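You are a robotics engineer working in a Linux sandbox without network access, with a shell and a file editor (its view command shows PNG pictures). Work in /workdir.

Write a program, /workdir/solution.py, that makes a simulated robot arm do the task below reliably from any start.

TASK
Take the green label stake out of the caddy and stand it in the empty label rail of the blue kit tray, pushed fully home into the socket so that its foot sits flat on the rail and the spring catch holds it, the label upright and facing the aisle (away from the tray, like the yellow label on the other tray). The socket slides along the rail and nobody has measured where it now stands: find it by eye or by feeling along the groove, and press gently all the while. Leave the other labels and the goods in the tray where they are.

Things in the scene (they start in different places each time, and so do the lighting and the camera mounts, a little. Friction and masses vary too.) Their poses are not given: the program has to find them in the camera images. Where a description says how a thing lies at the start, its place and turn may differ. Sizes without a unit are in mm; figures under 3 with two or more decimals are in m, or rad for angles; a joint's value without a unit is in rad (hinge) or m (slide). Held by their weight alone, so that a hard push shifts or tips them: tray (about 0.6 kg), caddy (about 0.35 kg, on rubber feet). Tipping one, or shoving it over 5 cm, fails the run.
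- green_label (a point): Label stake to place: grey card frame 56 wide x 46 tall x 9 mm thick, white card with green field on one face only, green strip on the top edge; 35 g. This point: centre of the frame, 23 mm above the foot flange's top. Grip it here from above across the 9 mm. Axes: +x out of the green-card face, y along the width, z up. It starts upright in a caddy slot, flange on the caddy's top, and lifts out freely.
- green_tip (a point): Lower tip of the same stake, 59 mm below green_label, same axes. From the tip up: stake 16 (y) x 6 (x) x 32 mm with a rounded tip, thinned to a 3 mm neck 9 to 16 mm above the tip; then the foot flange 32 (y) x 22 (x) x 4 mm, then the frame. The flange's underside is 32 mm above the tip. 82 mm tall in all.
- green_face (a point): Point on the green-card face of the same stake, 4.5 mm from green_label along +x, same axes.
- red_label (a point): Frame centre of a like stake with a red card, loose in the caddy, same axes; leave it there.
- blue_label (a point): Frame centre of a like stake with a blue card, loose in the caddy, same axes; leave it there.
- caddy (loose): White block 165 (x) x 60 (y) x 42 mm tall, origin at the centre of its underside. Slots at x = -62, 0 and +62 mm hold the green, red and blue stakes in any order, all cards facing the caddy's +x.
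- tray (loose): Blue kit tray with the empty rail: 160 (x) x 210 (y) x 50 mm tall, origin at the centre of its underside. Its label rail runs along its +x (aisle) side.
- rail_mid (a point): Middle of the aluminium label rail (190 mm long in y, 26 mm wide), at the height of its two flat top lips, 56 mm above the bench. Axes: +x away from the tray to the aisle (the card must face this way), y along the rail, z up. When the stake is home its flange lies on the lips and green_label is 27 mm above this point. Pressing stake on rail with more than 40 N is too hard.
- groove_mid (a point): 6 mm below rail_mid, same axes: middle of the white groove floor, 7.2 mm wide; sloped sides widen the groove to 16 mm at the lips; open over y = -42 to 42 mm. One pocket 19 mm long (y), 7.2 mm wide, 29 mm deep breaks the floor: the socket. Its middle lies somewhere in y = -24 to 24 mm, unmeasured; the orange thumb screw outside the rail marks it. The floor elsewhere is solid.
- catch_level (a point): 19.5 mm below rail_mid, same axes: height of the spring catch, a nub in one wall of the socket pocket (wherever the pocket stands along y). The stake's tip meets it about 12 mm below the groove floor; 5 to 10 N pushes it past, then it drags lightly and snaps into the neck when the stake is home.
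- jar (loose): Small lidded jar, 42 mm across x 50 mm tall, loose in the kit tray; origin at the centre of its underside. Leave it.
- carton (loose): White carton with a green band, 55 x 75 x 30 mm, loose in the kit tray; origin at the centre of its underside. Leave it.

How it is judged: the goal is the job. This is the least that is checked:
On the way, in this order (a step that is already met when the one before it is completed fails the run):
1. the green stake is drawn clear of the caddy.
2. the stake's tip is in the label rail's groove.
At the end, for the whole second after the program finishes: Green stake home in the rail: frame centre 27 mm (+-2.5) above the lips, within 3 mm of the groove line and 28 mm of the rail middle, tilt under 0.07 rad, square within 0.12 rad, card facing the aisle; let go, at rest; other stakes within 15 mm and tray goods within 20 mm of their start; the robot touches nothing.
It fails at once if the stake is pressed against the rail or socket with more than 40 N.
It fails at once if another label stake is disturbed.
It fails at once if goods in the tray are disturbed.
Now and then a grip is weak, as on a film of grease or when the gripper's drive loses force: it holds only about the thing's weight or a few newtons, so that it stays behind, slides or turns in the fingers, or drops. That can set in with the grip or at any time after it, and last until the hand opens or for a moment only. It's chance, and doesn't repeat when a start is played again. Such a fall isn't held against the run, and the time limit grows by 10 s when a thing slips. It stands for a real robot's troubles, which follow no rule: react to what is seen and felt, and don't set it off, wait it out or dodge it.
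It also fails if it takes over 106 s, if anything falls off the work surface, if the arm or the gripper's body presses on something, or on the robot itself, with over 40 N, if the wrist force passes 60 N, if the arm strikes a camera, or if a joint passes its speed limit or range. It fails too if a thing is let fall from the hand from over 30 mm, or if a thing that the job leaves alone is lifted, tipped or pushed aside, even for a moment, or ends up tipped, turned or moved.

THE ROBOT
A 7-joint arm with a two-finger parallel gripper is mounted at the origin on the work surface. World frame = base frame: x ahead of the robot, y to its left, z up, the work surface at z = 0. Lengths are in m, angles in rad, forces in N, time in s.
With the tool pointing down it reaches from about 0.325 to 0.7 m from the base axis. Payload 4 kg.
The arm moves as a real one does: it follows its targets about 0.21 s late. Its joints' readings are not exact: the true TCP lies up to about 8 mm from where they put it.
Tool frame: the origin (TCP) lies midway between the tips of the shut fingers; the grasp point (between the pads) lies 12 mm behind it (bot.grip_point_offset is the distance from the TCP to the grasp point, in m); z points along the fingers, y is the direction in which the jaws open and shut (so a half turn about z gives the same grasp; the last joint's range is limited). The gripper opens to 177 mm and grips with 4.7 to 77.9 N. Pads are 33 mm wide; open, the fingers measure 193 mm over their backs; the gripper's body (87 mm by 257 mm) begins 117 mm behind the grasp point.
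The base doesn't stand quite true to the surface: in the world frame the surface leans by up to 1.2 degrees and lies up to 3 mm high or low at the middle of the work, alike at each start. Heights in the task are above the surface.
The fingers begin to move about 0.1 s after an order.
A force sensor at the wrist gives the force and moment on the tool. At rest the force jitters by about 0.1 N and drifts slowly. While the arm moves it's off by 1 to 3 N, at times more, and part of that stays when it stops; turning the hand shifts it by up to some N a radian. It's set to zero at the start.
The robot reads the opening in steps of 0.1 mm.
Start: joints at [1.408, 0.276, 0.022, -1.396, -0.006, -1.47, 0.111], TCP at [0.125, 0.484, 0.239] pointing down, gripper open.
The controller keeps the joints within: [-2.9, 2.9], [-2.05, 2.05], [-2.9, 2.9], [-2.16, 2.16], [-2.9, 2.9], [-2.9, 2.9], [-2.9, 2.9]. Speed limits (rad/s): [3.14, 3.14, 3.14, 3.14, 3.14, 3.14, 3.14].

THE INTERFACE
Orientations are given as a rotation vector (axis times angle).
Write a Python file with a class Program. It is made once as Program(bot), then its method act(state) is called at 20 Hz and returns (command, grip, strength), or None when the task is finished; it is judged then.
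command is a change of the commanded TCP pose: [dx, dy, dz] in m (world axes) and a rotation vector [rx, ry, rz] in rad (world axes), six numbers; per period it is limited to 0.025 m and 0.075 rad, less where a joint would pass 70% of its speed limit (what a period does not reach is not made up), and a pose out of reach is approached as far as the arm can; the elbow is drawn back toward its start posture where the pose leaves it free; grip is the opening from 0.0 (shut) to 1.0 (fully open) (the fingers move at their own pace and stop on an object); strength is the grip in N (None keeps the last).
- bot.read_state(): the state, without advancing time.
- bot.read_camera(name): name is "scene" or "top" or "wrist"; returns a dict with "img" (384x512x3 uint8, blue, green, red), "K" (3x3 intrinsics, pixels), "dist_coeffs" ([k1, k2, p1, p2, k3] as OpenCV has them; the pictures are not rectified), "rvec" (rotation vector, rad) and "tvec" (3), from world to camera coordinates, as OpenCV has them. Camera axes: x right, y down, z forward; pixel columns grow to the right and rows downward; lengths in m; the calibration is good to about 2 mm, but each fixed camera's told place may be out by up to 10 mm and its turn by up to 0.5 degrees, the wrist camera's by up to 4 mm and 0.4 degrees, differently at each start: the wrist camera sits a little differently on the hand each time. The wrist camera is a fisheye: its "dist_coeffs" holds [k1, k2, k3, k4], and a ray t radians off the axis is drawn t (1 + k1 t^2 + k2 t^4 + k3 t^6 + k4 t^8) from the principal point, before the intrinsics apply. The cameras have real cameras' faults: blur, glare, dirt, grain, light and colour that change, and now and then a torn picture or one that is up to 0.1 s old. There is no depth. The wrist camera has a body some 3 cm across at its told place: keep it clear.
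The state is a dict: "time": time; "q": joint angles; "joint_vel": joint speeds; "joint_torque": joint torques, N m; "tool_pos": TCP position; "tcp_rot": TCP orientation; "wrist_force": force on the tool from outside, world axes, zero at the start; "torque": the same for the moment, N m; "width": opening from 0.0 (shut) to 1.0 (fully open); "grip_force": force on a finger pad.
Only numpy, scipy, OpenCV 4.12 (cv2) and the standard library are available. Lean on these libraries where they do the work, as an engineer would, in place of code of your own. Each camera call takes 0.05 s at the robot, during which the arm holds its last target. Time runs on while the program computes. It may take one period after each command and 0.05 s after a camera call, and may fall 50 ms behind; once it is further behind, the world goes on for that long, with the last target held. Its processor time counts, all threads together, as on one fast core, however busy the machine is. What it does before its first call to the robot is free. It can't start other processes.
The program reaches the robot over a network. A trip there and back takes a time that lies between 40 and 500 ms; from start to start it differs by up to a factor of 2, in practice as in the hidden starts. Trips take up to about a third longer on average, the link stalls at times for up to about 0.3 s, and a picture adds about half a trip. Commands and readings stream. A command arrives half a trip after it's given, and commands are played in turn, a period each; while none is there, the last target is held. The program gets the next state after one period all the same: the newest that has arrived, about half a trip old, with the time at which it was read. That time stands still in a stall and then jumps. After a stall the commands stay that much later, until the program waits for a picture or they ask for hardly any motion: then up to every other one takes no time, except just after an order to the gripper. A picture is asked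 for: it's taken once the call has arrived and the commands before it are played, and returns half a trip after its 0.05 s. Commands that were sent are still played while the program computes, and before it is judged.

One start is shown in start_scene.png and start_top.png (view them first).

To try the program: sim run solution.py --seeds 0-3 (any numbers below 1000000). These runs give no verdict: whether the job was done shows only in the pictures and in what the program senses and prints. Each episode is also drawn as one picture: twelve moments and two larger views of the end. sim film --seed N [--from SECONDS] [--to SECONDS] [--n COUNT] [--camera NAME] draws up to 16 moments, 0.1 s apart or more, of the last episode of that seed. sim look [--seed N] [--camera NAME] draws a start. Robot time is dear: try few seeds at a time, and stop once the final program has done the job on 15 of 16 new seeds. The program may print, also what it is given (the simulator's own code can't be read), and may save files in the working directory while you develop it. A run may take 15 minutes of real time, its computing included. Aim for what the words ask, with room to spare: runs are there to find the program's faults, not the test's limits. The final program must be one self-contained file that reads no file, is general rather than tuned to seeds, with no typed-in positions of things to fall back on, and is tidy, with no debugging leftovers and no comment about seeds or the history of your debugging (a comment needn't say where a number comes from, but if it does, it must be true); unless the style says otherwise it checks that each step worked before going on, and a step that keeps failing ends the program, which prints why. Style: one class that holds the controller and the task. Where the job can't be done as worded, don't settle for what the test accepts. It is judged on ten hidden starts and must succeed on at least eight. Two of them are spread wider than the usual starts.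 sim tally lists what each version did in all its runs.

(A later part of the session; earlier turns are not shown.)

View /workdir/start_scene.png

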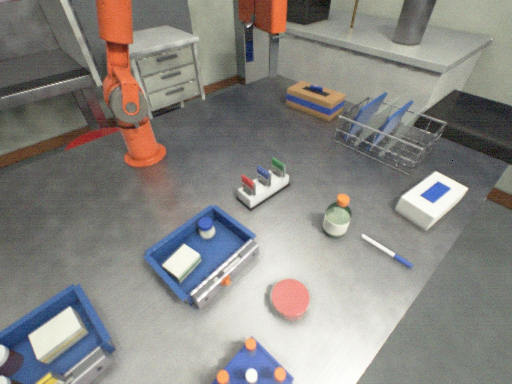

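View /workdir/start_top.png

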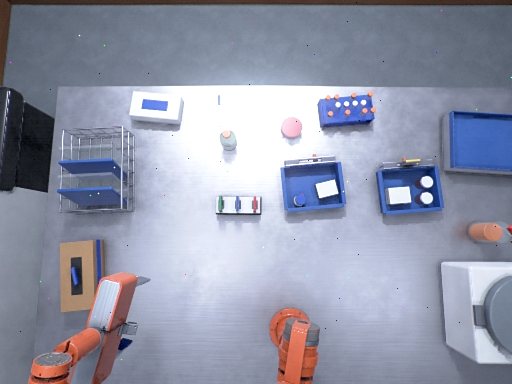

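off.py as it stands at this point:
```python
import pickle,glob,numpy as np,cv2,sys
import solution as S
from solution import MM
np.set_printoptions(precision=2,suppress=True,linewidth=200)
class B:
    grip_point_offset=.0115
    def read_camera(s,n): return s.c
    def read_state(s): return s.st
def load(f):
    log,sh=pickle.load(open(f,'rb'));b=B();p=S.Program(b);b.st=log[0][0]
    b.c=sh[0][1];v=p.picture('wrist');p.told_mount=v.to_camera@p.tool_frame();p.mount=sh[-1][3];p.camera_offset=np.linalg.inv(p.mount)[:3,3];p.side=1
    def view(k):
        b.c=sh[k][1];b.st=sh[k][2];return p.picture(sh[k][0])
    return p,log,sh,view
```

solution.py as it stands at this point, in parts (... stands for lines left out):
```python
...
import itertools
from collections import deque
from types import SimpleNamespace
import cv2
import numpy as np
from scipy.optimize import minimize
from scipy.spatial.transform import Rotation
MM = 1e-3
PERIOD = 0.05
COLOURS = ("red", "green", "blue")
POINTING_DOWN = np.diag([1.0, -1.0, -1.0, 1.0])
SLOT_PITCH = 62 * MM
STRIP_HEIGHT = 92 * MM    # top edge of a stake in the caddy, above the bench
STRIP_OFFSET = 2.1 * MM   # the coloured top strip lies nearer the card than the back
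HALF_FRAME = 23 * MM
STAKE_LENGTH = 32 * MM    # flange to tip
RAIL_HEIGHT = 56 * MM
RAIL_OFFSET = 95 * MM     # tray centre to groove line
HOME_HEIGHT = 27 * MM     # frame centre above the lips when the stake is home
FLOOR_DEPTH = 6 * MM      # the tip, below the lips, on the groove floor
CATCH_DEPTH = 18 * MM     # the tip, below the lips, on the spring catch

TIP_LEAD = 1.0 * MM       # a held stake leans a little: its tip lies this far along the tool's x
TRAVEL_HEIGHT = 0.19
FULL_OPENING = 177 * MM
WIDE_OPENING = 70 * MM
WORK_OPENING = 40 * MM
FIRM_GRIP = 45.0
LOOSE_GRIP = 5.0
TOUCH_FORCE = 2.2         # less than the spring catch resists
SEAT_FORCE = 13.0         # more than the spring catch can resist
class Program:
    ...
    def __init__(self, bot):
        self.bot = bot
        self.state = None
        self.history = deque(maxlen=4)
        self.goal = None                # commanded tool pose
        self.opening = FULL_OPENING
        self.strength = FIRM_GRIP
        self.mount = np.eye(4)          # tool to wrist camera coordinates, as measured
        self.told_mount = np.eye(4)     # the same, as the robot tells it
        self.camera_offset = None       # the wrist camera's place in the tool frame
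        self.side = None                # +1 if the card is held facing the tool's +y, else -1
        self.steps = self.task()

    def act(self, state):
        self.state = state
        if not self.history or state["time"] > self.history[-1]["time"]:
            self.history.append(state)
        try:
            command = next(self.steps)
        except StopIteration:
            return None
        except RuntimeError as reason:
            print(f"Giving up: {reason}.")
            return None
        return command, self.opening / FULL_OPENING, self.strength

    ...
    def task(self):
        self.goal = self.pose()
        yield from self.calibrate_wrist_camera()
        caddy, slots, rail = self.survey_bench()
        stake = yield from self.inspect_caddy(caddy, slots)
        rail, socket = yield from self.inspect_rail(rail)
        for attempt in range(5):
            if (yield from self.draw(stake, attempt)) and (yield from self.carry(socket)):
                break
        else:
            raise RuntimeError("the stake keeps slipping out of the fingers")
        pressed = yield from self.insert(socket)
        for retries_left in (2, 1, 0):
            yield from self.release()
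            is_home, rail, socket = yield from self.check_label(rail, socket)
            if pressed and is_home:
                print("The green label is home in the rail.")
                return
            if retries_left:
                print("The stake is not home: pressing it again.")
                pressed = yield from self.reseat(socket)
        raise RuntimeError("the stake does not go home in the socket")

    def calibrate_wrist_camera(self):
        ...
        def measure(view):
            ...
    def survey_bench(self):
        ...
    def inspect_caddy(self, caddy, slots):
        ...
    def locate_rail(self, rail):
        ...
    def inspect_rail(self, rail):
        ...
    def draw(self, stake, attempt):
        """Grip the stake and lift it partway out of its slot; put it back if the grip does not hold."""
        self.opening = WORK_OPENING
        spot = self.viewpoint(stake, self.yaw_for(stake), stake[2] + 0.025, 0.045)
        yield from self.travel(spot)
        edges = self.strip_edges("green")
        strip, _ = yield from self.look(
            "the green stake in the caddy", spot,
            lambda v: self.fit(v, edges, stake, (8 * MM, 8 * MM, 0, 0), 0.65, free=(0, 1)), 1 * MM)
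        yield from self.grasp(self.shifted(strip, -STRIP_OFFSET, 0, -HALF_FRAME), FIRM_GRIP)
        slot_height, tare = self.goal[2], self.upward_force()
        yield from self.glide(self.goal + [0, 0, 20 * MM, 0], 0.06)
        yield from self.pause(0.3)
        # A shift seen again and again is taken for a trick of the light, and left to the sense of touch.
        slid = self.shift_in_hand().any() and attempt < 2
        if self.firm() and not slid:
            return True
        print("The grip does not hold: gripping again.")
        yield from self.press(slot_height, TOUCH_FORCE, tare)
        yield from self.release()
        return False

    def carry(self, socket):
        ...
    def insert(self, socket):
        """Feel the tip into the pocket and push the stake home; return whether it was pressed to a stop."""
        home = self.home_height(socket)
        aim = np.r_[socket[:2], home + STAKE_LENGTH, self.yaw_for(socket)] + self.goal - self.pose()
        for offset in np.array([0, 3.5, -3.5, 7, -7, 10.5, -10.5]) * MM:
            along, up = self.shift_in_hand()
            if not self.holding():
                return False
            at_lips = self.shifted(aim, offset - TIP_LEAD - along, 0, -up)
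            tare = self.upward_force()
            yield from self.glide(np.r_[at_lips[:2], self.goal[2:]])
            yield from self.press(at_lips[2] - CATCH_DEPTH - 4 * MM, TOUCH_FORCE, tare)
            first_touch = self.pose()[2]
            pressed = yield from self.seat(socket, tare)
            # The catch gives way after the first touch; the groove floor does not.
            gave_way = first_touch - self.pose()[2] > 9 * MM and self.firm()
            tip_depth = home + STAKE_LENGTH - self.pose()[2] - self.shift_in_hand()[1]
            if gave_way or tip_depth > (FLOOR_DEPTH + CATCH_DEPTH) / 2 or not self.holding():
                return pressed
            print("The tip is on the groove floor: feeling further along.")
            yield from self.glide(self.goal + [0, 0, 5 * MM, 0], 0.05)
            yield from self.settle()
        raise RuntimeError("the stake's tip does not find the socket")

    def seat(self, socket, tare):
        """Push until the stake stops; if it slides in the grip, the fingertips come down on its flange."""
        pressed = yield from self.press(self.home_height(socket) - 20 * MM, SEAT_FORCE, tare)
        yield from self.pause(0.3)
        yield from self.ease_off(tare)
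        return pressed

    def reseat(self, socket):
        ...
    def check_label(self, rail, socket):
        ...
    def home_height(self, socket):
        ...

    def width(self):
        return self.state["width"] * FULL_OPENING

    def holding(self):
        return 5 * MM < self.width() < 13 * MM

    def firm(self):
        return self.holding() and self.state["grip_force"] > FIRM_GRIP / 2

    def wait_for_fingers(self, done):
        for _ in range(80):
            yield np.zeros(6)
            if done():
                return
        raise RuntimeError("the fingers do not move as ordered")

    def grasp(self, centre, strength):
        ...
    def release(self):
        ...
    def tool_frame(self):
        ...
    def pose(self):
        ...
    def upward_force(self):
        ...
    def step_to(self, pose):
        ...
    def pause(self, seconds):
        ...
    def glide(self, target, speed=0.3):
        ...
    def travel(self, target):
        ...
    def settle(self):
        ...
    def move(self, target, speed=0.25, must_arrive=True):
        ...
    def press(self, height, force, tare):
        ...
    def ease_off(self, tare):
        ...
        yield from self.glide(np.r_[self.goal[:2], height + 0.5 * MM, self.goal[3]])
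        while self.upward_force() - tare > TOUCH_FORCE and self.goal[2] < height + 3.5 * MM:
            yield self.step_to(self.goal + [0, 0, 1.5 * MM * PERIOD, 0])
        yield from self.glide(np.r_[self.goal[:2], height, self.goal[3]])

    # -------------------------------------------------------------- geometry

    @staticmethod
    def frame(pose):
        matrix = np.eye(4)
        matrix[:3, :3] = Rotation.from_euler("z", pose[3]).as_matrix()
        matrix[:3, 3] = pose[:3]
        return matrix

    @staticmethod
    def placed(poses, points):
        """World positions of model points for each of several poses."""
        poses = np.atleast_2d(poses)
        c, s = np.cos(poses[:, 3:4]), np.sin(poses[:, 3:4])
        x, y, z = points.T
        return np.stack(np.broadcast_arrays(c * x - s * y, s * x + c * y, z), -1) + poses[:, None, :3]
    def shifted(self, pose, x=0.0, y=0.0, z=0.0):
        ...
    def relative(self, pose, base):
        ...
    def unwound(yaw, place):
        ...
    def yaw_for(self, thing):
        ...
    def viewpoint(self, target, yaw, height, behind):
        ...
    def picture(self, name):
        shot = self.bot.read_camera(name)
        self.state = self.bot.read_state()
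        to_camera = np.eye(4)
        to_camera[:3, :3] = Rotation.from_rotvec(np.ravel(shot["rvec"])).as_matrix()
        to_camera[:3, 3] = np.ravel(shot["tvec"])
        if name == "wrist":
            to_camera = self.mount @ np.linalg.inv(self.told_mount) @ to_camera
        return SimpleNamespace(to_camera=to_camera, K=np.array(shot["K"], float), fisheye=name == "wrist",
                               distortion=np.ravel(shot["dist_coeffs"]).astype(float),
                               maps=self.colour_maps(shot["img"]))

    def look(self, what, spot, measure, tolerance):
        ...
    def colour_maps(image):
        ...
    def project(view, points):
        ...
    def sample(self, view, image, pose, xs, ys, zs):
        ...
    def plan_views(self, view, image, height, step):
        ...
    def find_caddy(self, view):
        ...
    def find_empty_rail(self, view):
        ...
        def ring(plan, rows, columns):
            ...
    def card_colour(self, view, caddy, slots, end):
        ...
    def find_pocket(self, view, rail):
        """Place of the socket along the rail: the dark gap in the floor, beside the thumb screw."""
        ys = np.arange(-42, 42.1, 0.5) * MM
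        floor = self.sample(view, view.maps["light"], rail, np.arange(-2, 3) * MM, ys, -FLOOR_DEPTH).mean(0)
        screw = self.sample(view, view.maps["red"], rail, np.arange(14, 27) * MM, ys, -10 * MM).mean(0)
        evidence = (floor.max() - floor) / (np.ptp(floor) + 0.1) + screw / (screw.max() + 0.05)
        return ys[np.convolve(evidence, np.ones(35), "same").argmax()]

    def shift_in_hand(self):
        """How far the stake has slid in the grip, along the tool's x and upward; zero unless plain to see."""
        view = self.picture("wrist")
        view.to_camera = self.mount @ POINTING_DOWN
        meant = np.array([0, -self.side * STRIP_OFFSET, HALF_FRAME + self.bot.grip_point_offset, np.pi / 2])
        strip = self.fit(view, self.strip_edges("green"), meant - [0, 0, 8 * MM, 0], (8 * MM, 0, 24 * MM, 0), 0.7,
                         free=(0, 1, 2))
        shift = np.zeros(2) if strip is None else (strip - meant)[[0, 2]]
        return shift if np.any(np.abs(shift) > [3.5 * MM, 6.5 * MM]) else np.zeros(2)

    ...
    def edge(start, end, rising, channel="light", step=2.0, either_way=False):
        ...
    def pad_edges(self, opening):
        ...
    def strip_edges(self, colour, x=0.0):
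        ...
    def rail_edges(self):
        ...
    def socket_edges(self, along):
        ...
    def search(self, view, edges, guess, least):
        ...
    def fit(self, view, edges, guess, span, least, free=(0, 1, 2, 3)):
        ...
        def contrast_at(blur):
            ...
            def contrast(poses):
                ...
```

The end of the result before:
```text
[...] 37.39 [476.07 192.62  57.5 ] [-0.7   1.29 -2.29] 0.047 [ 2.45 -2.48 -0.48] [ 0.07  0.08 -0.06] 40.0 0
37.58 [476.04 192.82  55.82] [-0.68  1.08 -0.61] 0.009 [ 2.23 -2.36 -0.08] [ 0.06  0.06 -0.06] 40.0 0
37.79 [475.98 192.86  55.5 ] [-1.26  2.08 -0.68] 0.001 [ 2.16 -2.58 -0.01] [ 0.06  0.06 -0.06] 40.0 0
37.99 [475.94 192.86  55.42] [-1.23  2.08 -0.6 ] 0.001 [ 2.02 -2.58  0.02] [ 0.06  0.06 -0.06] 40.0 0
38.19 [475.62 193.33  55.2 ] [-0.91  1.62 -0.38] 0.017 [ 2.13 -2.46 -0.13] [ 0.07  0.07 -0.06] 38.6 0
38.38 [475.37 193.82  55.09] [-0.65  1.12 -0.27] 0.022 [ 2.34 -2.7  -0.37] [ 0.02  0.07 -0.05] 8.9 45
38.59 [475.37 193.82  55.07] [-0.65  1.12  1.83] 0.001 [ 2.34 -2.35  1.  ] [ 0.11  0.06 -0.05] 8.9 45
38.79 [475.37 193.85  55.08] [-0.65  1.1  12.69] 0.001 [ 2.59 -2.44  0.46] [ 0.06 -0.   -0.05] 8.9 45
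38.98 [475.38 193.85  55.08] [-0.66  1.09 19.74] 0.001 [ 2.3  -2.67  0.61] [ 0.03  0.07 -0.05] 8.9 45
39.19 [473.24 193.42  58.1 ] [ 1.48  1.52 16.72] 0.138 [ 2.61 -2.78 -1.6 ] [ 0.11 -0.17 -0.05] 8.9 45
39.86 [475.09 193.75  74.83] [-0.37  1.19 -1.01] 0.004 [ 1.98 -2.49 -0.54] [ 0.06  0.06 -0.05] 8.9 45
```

```bash
cd /workdir; cat > t15.py <<'E'
from off import *
for f in sorted(glob.glob('d/r_*')):
    p,log,sh,view=load(f);side=-1 if '14397' in f else 1;out=[]
    e=p.edge((-2.5,26.1,0),(2.5,26.1,0),(0,-1,0),'green',step=.4)
    for s in(-1,1): e+=p.edge((s*3.4,18,0),(s*3.4,25,0),(-s,0,0),'green',step=1.5)
    for k,s in enumerate(sh):
        if .03<s[2]['width']<.1 and s[0]=='wrist':
            v=view(k);v.to_camera=p.mount@S.POINTING_DOWN;m=np.array([0,-side*.0021,.0345,-np.pi/2])
            r=p.fit(v,e,m,(.008,0,0,0),.8,free=(0,1));out.append('None' if r is None else f'{r[0]*1e3:.1f}')
    print(f[4:],*out)
E
python3 t15.py
```

```text
27204913.pk -0.9 -0.9 -0.8 -0.9
27418_11944.pk -0.0 -0.0 -0.6
27418_11945.pk -0.1 -0.7
27418_11946.pk -0.0 -0.0
27418_11948.pk -0.6 -0.5 -0.6 -0.6
27642_18055.pk -0.5 -0.5 -0.5
27642_18056.pk 0.1 0.1 0.1
27700_21451.pk -0.1 0.4 -0.1
27700_21452.pk -0.1 0.4 0.3
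27701_21453.pk -0.5 -1.1 -1.1
27701_21454.pk -1.1 -1.1 -1.1
27744_25777.pk -0.4 0.0 -0.1
27750_26177.pk -0.3 -0.3 -0.3
27757_27081.pk -0.8 -0.8 -0.8
27785_29854.pk -0.7 -0.1 -0.1
27793_30577.pk 0.4 None None
27841_2286.pk -0.7 -0.1 -0.1
27841_2289.pk -0.3 -0.2 -0.2
27841_2292.pk -0.1 -0.1 -0.1
28193_14397.pk -0.9 -0.3 -0.4
28251_15835.pk 3.4 -0.7 None None None None None None None None
28358_17863.pk -0.1 -0.4 -0.4 -0.4 -0.1 -0.4 -0.5 -0.1 -0.1
28517_19929.pk -0.1 None None
28575_21343.pk -0.7 -0.7 -0.7
28623_22957.pk -0.4
28623_22958.pk -0.3
28866_27059.pk -0.7 -0.2 -3.1 -3.1 -3.1 -3.1 -3.1
29347_27637.pk -0.3 -0.3 -0.3 0.3 0.3
29347_27638.pk -0.5 -1.1 -1.1
```

```bash
cd /workdir; python3 - <<'E'
s=open('solution.py').read()
def between(a,b,new):
    global s
    i=s.index(a);j=s.index(b,i);s=s[:i]+new+s[j:]
def rep(a,b):
    global s
    assert s.count(a)==1,a
    s=s.replace(a,b)
between('        for offset in np.array([0, 3.5','            print("The tip is on','''        for offset in np.array([0, 3.5, -3.5, 7, -7, 10.5, -10.5]) * MM:
            if not self.holding():
                return False
            tare, self.weakest_grip = self.upward_force(), FIRM_GRIP
            yield from self.glide(self.shifted(aim, offset - TIP_LEAD, 0, self.goal[2] - aim[2]))
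            if not (yield from self.press(home - OVERTRAVEL, TOUCH_FORCE, tare)):
                return False
            first_touch = self.pose()[2]
            pressed = yield from self.seat(socket, tare)
            # The catch gives way after the first touch, and the groove floor does not. Should the grip
            # give way instead, the floor still stops the fingers far higher than the socket does.
            gave_way = first_touch - self.pose()[2] > 9 * MM and self.weakest_grip > FIRM_GRIP / 2
            if gave_way or self.pose()[2] < home + 8 * MM or not self.holding():
                return pressed
''')
rep("aim = np.r_[socket[:2], home + STAKE_LENGTH, self.yaw_for(socket)]","aim = np.r_[socket[:2], home, self.yaw_for(socket)]")
rep("self.home_height(socket) - 20 * MM, SEAT","self.home_height(socket) - OVERTRAVEL, SEAT")
rep("TRAVEL_HEIGHT = 0.19\n","OVERTRAVEL = 20 * MM      # how far below home the fingers may follow a sliding stake\nTRAVEL_HEIGHT = 0.19\n")
rep('''        self.mount = np.eye(4) ''','''        self.weakest_grip = 0.0         # least pad force during the present push
        self.mount = np.eye(4) ''')
rep('''            self.history.append(state)
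''','''            self.history.append(state)
        self.weakest_grip = min(self.weakest_grip, state["grip_force"])
''')
rep('slid = self.shift_in_hand().any() and attempt < 2\n        if self.firm() and not slid:','slid = attempt < 2 and self.seen_to_slide()\n        self.state = self.bot.read_state()\n        if self.holding() and self.state["grip_force"] > FIRM_GRIP / 2 and not slid:')
rep('        self.state = self.bot.read_state()\n        if self.holding()','        if self.holding()')
between('    def firm(self)','    def wait_for_fingers','')
between('    def shift_in_hand','    @staticmethod\n    def edge','''    def seen_to_slide(self):
        """Whether the end of the strip that sticks out from the pads is plainly out of place."""
        edges = self.edge((-2.5, 26.1, 0), (2.5, 26.1, 0), (0, -1, 0), "green", step=0.4)
        for s in (-1, 1):
            edges += self.edge((s * 3.4, 18, 0), (s * 3.4, 25, 0), (-s, 0, 0), "green", step=1.5)
        view = self.picture("wrist")
        view.to_camera = self.mount @ POINTING_DOWN
        meant = np.array([0, -self.side * STRIP_OFFSET, HALF_FRAME + self.bot.grip_point_offset, -np.pi / 2])
        strip = self.fit(view, edges, meant, (8 * MM, 0, 0, 0), 0.8, free=(0, 1))
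        return strip is not None and abs(strip[0]) > 2.2 * MM

''')
open('solution.py','w').write(s)
d=open('dev.py').read()
i=d.index('    def shift_in_hand');j=d.index('    def fit(')
d=d[:i]+"    def seen_to_slide(s):\n        r=super().seen_to_slide();s.say('hand',r,None if s.last is None else s.last[0]*1e3,round(s.state['grip_force']));return r\n"+d[j:]
open('dev.py','w').write(d)
def mk(n,*reps):
    open(f'/workdir/dev{n}.py','w').write(d.replace('#PATCH','\n'.join(f'assert {a!r} in SRC\nSRC=SRC.replace({a!r},{b!r})' for a,b in reps)))
mk('D',('offset - TIP_LEAD','offset + 0.0047 - TIP_LEAD'))
mk('F',('        pressed = yield from self.insert(socket)\n','        self.strength=4.7\n        yield from self.pause(0.6)\n        pressed = yield from self.insert(socket)\n'))
E
sed -n '/def draw/,/def reseat/p' solution.py; sim run devD.py --seeds 105 | grep -v drawn; sim run devF.py --seeds 22 | grep -v drawn
```

```text
    def draw(self, stake, attempt):
        """Grip the stake and lift it partway out of its slot; put it back if the grip does not hold."""
        self.opening = WORK_OPENING
        spot = self.viewpoint(stake, self.yaw_for(stake), stake[2] + 0.025, 0.045)
        yield from self.travel(spot)
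        edges = self.strip_edges("green")
        strip, _ = yield from self.look(
            "the green stake in the caddy", spot,
            lambda v: self.fit(v, edges, stake, (8 * MM, 8 * MM, 0, 0), 0.65, free=(0, 1)), 1 * MM)
        yield from self.grasp(self.shifted(strip, -STRIP_OFFSET, 0, -HALF_FRAME), FIRM_GRIP)
        slot_height, tare = self.goal[2], self.upward_force()
        yield from self.glide(self.goal + [0, 0, 20 * MM, 0], 0.06)
        yield from self.pause(0.3)
        # A shift seen again and again is taken for a trick of the light, and left to the sense of touch.
        slid = attempt < 2 and self.seen_to_slide()
        if self.holding() and self.state["grip_force"] > FIRM_GRIP / 2 and not slid:
            return True
        print("The grip does not hold: gripping again.")
        yield from self.press(slot_height, TOUCH_FORCE, tare)
        yield from self.release()
        return False

    def carry(self, socket):
        """Take the stake to just above the socket; return False if it is lost before it gets there."""
        above = np.r_[socket[:2], self.home_height(socket) + STAKE_LENGTH + 10 * MM, self.yaw_for(socket)]
        lost_at = None
        for command in itertools.chain(self.travel(above), self.move(above)):
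            yield command
            if lost_at is None and not self.holding():
                lost_at = self.pose()
        if lost_at is None or np.linalg.norm(lost_at[:2] - socket[:2]) < 0.02:
            return True
        print("The stake slipped out of the fingers: looking for it in the caddy.")
        return False

    def insert(self, socket):
        """Feel the tip into the pocket and push the stake home; return whether it was pressed to a stop."""
        home = self.home_height(socket)
        aim = np.r_[socket[:2], home, self.yaw_for(socket)] + self.goal - self.pose()
        for offset in np.array([0, 3.5, -3.5, 7, -7, 10.5, -10.5]) * MM:
            if not self.holding():
                return False
            tare, self.weakest_grip = self.upward_force(), FIRM_GRIP
            yield from self.glide(self.shifted(aim, offset - TIP_LEAD, 0, self.goal[2] - aim[2]))
            if not (yield from self.press(home - OVERTRAVEL, TOUCH_FORCE, tare)):
                return False
            first_touch = self.pose()[2]
            pressed = yield from self.seat(socket, tare)
            # The catch gives way after the first touch, and the groove floor does not. Should the grip
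            # give way instead, the floor still stops the fingers far higher than the socket does.
            gave_way = first_touch - self.pose()[2] > 9 * MM and self.weakest_grip > FIRM_GRIP / 2
            if gave_way or self.pose()[2] < home + 8 * MM or not self.holding():
                return pressed
            print("The tip is on the groove floor: feeling further along.")
            yield from self.glide(self.goal + [0, 0, 5 * MM, 0], 0.05)
            yield from self.settle()
        raise RuntimeError("the stake's tip does not find the socket")

    def seat(self, socket, tare):
        """Push until the stake stops; if it slides in the grip, the fingertips come down on its flange."""
        pressed = yield from self.press(self.home_height(socket) - OVERTRAVEL, SEAT_FORCE, tare)
        yield from self.pause(0.3)
        yield from self.ease_off(tare)
        return pressed

    def reseat(self, socket):
seed 105: ran (59.66 s, 2.24 s of it while the program computed)
  peaks (forces smoothed over 0.04 s; joint_speed as a share of its limit): {'wrist_N': 17.02, 'joint_speed': 0.6}
  printed:
    1.3 the finger pads [ 2.6  3.9 -0.   4.3] 2
    6.9 the stakes in the caddy [ 475.1  192.2   89.8 1586.6] 2
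    10.1 the stakes in the caddy [ 475.5  191.6   94.3 1586.3] 2
    14.7 the label rail [ 534.2 -103.9   51.8   15.6] 2
    17.2 the socket [ 534.5 -108.9   51.8   15.6] 2
    22.2 the green stake in the caddy [ 475.4  192.2   89.8 4728.2] 2
    26.7 hand False -0.3106975555419922 45
    34.5 press True 2.2 45.3 45
    35.0 press True 13.0 44.7 45
    The tip is on the groove floor: feeling further along.
    40.1 press True 2.2 45.4 45
    40.6 press True 13.0 44.9 45
    The tip is on the groove floor: feeling further along.
    46.0 press True 2.2 44.8 45
    50.7 press True 13.0 19.1 45
    54.6 rel [ 0.2 -4.9  0. ]
    57.0 the label rail [ 532.6 -103.    52.1   21.1] 2
    58.1 the green stake in the rail [ 534.8 -107.4  103.2   23.6] 2
    58.1 rel [0.  0.5 1.4]
    The green label is home in the rail.
    LOG 29485_31529
1 run
seed 22: ran (56.21 s, 2.38 s of it while the program computed)
  peaks (forces smoothed over 0.04 s; joint_speed as a share of its limit): {'wrist_N': 14.14, 'joint_speed': 0.56}
  printed:
    1.1 the finger pads [0.4 1.2 1.9 5.1] 2
    6.0 the stakes in the caddy [ 461.8  259.5   90.3 1204.2] 2
    9.0 the stakes in the caddy [ 462.2  259.5   96.  1206.3] 2
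    13.9 the label rail [682.3 -96.3  53.4  97.3] 2
    16.4 the socket [682.5 -98.   53.4  97.3] 2
    21.8 the green stake in the caddy [ 439.5  202.5   90.3 4345.8] 2
    26.1 hand False -0.29640519618988037 45
    36.9 press True 2.2 33.3 5
    47.5 press True 13.0 8.8 6
    51.2 rel [ 0.  -1.7  0. ]
    53.6 the label rail [680.5 -96.1  52.9  99.9] 2
    54.7 the green stake in the rail [682.  -98.3 101.8 105.5] 2
    54.7 rel [-0.8 -0.5 -1.6]
    The green label is home in the rail.
    LOG 29549_485
1 run
```

```bash
cd /workdir; sim run solution.py --seeds 200-215 > o3.txt; grep -v "drawn\|printed" o3.txt; n=$(grep -o 'film_[0-9]*' o3.txt | head -1); python3 -c "
import cv2,numpy as np
A=[]
for s in range(200,216):
    i=cv2.imread(f'pics/${n}_{s}.png');w=cv2.resize(i[730:990,200:420],None,fx=1.2,fy=1.2);t=cv2.resize(i[760:980,780:1080],(264,194));c=np.vstack([w,t]);cv2.putText(c,str(s),(5,20),0,.7,(0,0,255),2);A.append(c)
A+=[A[0]*0]*2
cv2.imwrite('a.png',np.vstack([np.hstack(A[i:i+6]) for i in (0,6,12)]))"
```

View /workdir/a.png

```text
seed 200: ran (48.34 s, 2.07 s of it while the program computed)
  peaks (forces smoothed over 0.04 s; joint_speed as a share of its limit): {'wrist_N': 17.27, 'joint_speed': 0.56}
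    The green label is home in the rail.
seed 201: ran (53.53 s, 2.09 s of it while the program computed)
  peaks (forces smoothed over 0.04 s; joint_speed as a share of its limit): {'wrist_N': 15.5, 'joint_speed': 0.5}
    The green label is home in the rail.
seed 202: ran (47.25 s, 2.01 s of it while the program computed)
  peaks (forces smoothed over 0.04 s; joint_speed as a share of its limit): {'wrist_N': 16.04, 'joint_speed': 0.58}
    The green label is home in the rail.
seed 203: ran (71.42 s, 2.06 s of it while the program computed)
  peaks (forces smoothed over 0.04 s; joint_speed as a share of its limit): {'wrist_N': 19.34, 'joint_speed': 0.59}
    The grip does not hold: gripping again.
    The grip does not hold: gripping again.
    The green label is home in the rail.
seed 204: ran (48.47 s, 2.22 s of it while the program computed)
  peaks (forces smoothed over 0.04 s; joint_speed as a share of its limit): {'wrist_N': 14.76, 'joint_speed': 0.38}
    The green label is home in the rail.
seed 205: ran (76.72 s, 2.02 s of it while the program computed)
  peaks (forces smoothed over 0.04 s; joint_speed as a share of its limit): {'wrist_N': 15.31, 'joint_speed': 0.44}
    The grip does not hold: gripping again.
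    The grip does not hold: gripping again.
    The green label is home in the rail.
seed 206: ran (46.31 s, 2.06 s of it while the program computed)
  peaks (forces smoothed over 0.04 s; joint_speed as a share of its limit): {'wrist_N': 14.95, 'joint_speed': 0.51}
    The green label is home in the rail.
seed 207: ran (54.67 s, 2.17 s of it while the program computed)
  peaks (forces smoothed over 0.04 s; joint_speed as a share of its limit): {'wrist_N': 15.85, 'joint_speed': 0.55}
    The green label is home in the rail.
seed 208: ran (51.16 s, 2.17 s of it while the program computed)
  peaks (forces smoothed over 0.04 s; joint_speed as a share of its limit): {'wrist_N': 17.6, 'joint_speed': 0.57}
    The green label is home in the rail.
seed 209: ran (48.51 s, 2.2 s of it while the program computed)
  peaks (forces smoothed over 0.04 s; joint_speed as a share of its limit): {'wrist_N': 16.89, 'joint_speed': 0.47}
    The green label is home in the rail.
seed 210: ran (42.28 s, 2.03 s of it while the program computed)
  peaks (forces smoothed over 0.04 s; joint_speed as a share of its limit): {'wrist_N': 17.69, 'joint_speed': 0.53}
    The green label is home in the rail.
seed 211: ran (52.8 s, 2.17 s of it while the program computed)
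  peaks (forces smoothed over 0.04 s; joint_speed as a share of its limit): {'wrist_N': 17.72, 'joint_speed': 0.54}
    The green label is home in the rail.
seed 212: ran (53.38 s, 2.17 s of it while the program computed)
  peaks (forces smoothed over 0.04 s; joint_speed as a share of its limit): {'wrist_N': 16.78, 'joint_speed': 0.56}
    The green label is home in the rail.
seed 213: ran (46.08 s, 2.24 s of it while the program computed)
  peaks (forces smoothed over 0.04 s; joint_speed as a share of its limit): {'wrist_N': 16.02, 'joint_speed': 0.54}
    The green label is home in the rail.
seed 214: ran (57.97 s, 2.13 s of it while the program computed)
  peaks (forces smoothed over 0.04 s; joint_speed as a share of its limit): {'wrist_N': 18.97, 'joint_speed': 0.5}
    The green label is home in the rail.
seed 215: ran (48.03 s, 2.07 s of it while the program computed)
  peaks (forces smoothed over 0.04 s; joint_speed as a share of its limit): {'wrist_N': 14.75, 'joint_speed': 0.52}
    The green label is home in the rail.
16 run
```

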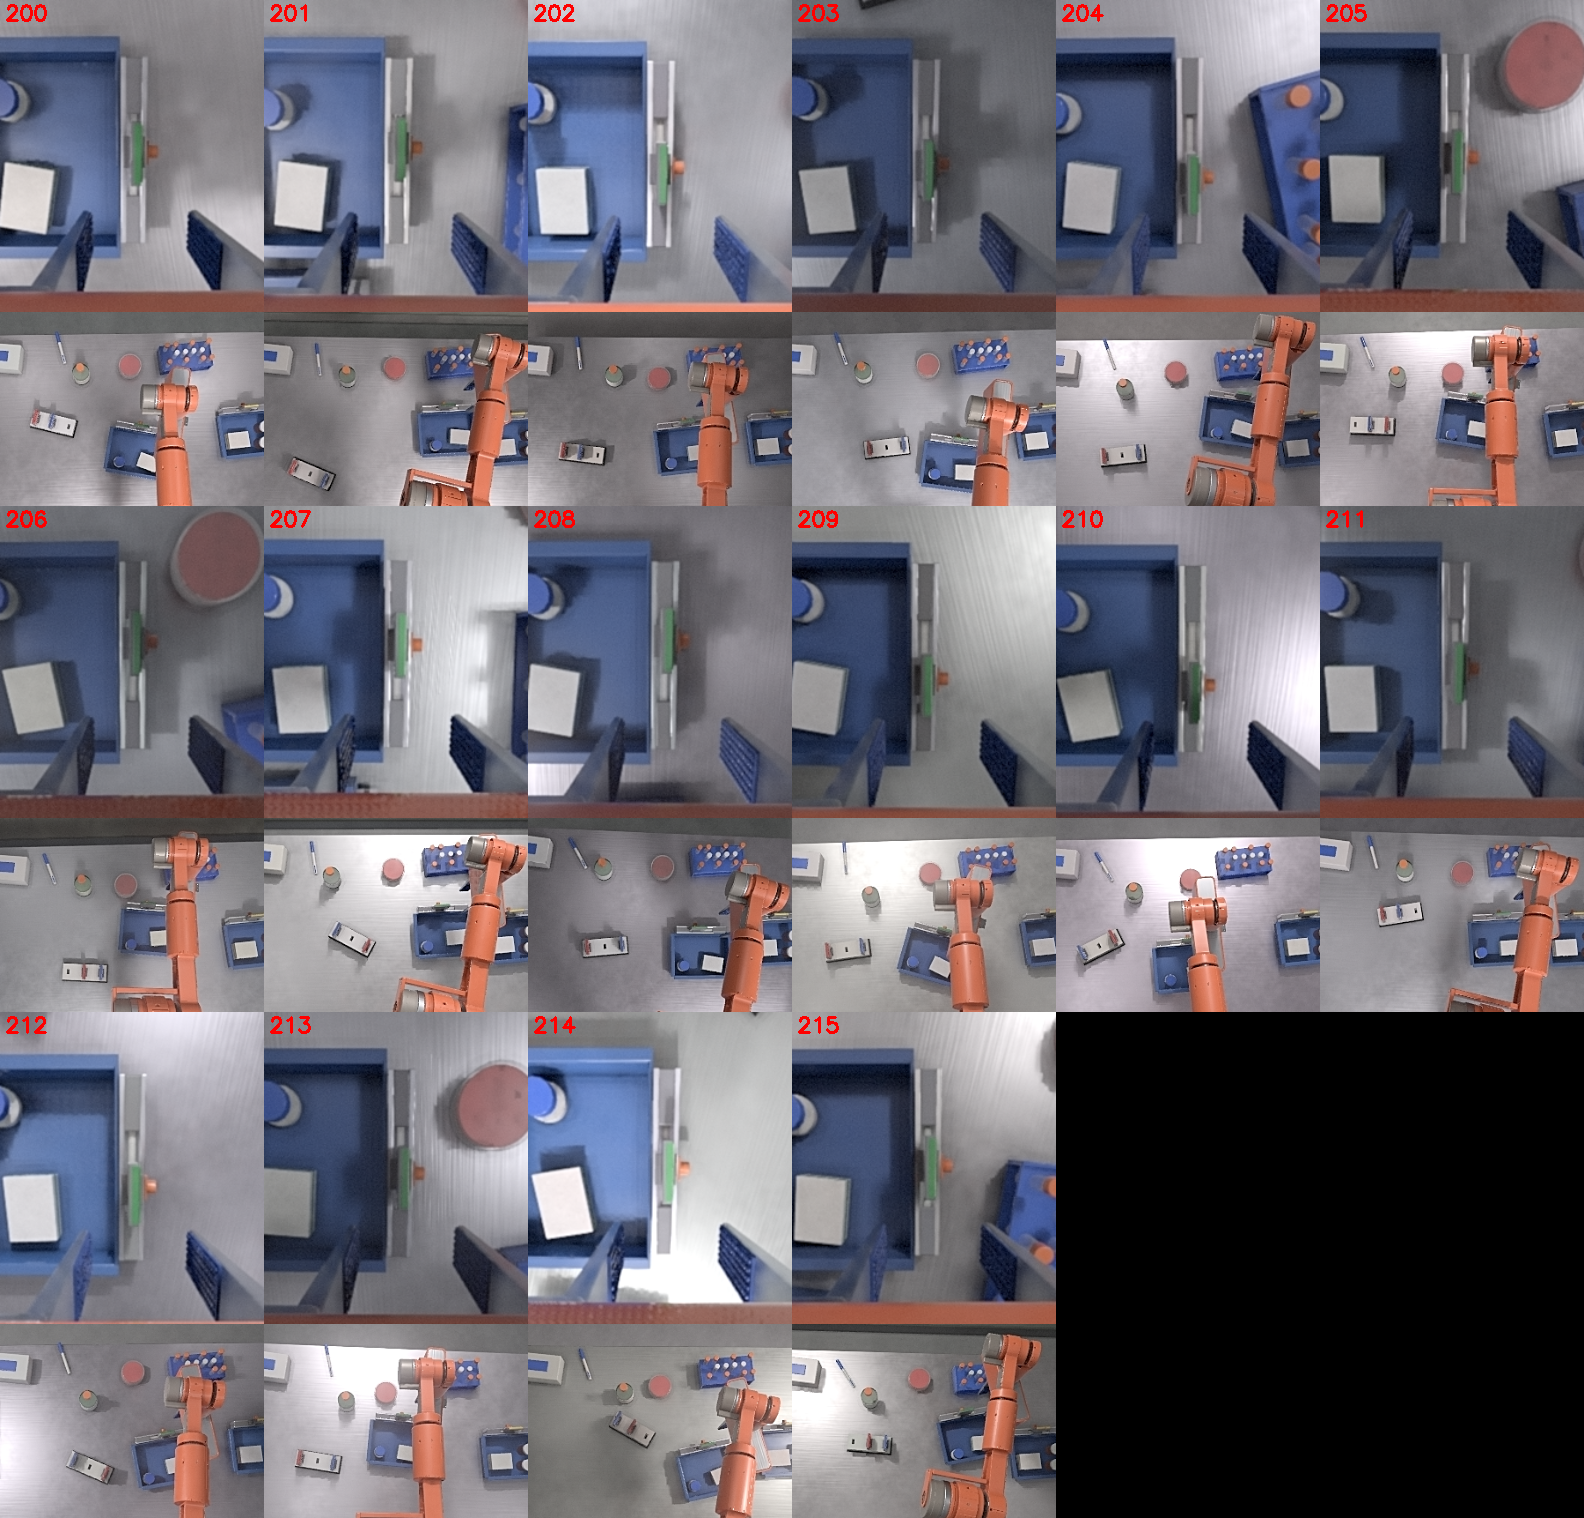

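```bash
cd /workdir; sim film --seed 203 --from 23 --to 28 --n 8 --camera scene; sim film --seed 205 --from 25 --to 30 --n 8 --camera scene; sim tally | tail -8; awk 'length>120' solution.py; grep -n -i "seed\|debug\|open(\|note(" solution.py; python3 - <<'E'
import re
s=open('/workdir/solution.py').read()
print([n for n in re.findall(r'^([A-Z_]+) =',s,re.M)+re.findall(r'def (\w+)',s) if len(re.findall(r'\b'+n+r'\b',s))<2], len(s.splitlines()))
import cv2,glob,numpy as np
A=[]
for sd,box in((203,(110,80,200,150)),(205,(130,70,220,140))):
    i=cv2.imread(sorted(glob.glob(f'/workdir/pics/part_*_{sd}.png'))[-1]);w=i.shape[1]//4;h=i.shape[0]//2;k=w/300
    x0,y0,x1,y1=[int(b*k) for b in box]
    T=[cv2.resize(i[r*h+y0:r*h+y1,c*w+x0:c*w+x1],(360,280),interpolation=cv2.INTER_CUBIC) for r in(0,1) for c in range(4)]
    A+=[np.hstack(T[:4]),np.hstack(T[4:])]
cv2.imwrite('/workdir/a.png',np.vstack(A))
E
```

View /workdir/a.png

```text
picture: /workdir/pics/part_3_203.png
picture: /workdir/pics/part_4_205.png
version 7, devD.py: 1 runs, on seeds 18; peak wrist force 18 N, highest fall 8 mm, largest shift of a thing to be left alone 1 mm
version 8, devD.py: 2 runs, on seeds 19; peak wrist force 16 N, highest fall 0 mm, largest shift of a thing to be left alone 1 mm
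version 9, devE.py: 2 runs, on seeds 20-21; peak wrist force 16 N, highest fall 12 mm, largest shift of a thing to be left alone 2 mm
version 10, solution.py: 16 runs, on seeds 100-115; peak wrist force 18 N, highest fall 26 mm, largest shift of a thing to be left alone 2 mm
version 11, dev.py: 2 runs, on seeds 105-106; peak wrist force 16 N, highest fall 66 mm, largest shift of a thing to be left alone 1 mm
version 12, devD.py: 1 runs, on seeds 105; peak wrist force 17 N, highest fall 0 mm, largest shift of a thing to be left alone 2 mm
version 13, devF.py: 1 runs, on seeds 22; peak wrist force 14 N, highest fall 0 mm, largest shift of a thing to be left alone 2 mm
version 14, solution.py as it stands: 16 runs, on seeds 200-215; peak wrist force 19 N, highest fall 0 mm, largest shift of a thing to be left alone 2 mm
['__init__', 'act'] 645
```

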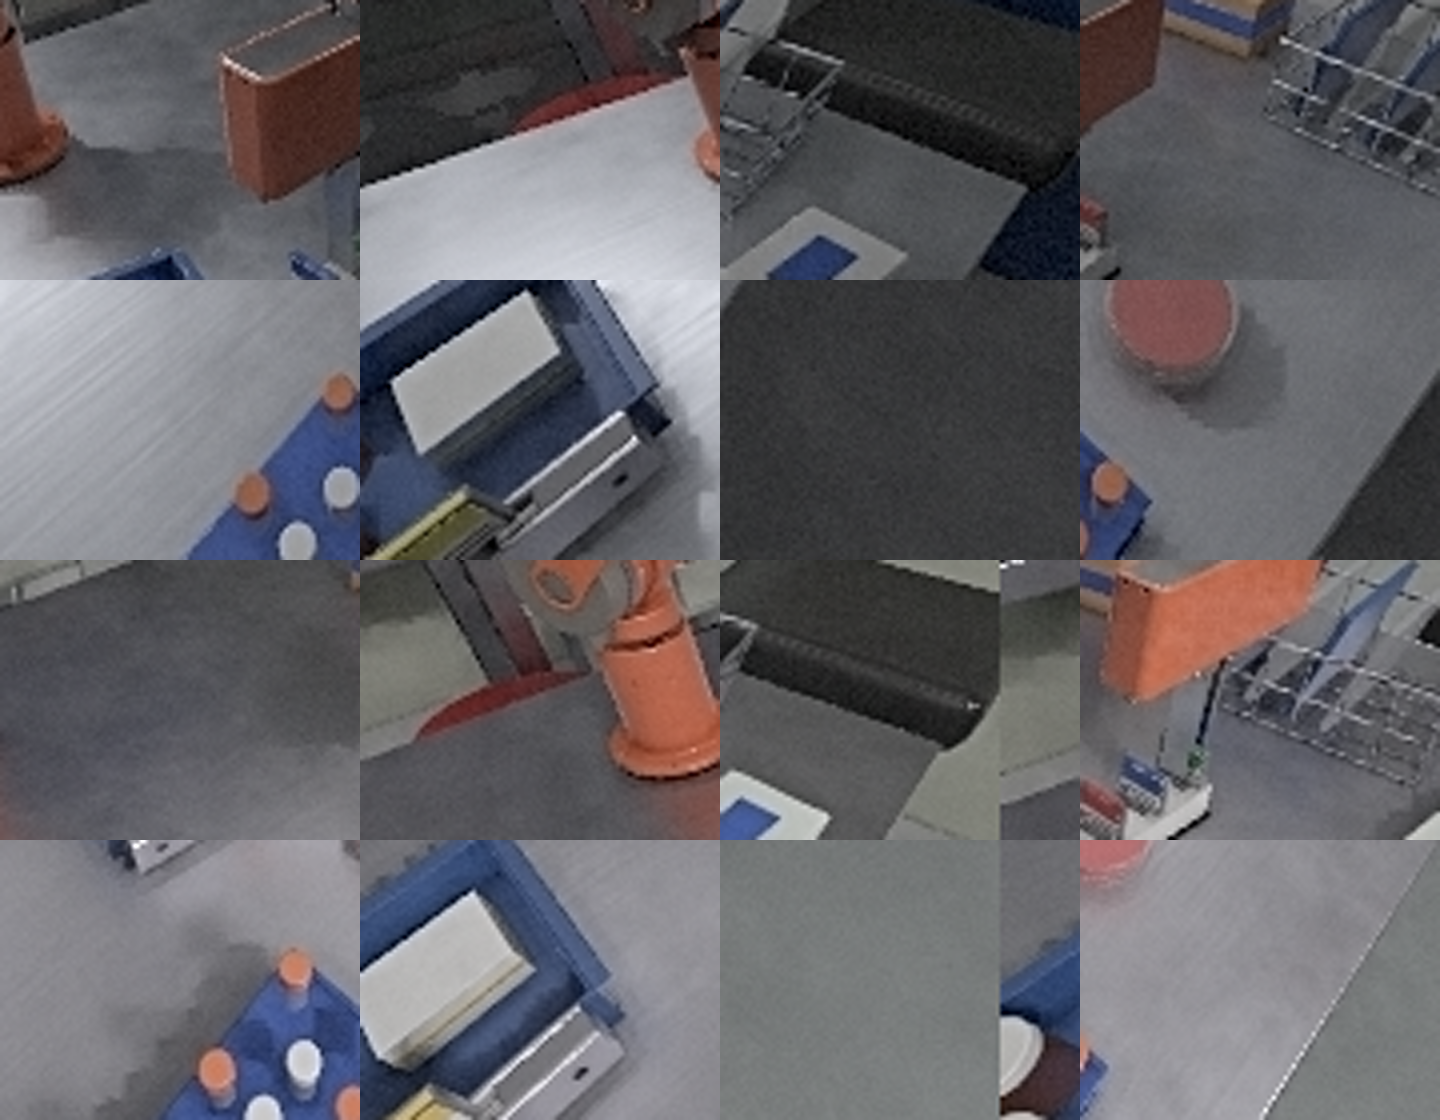

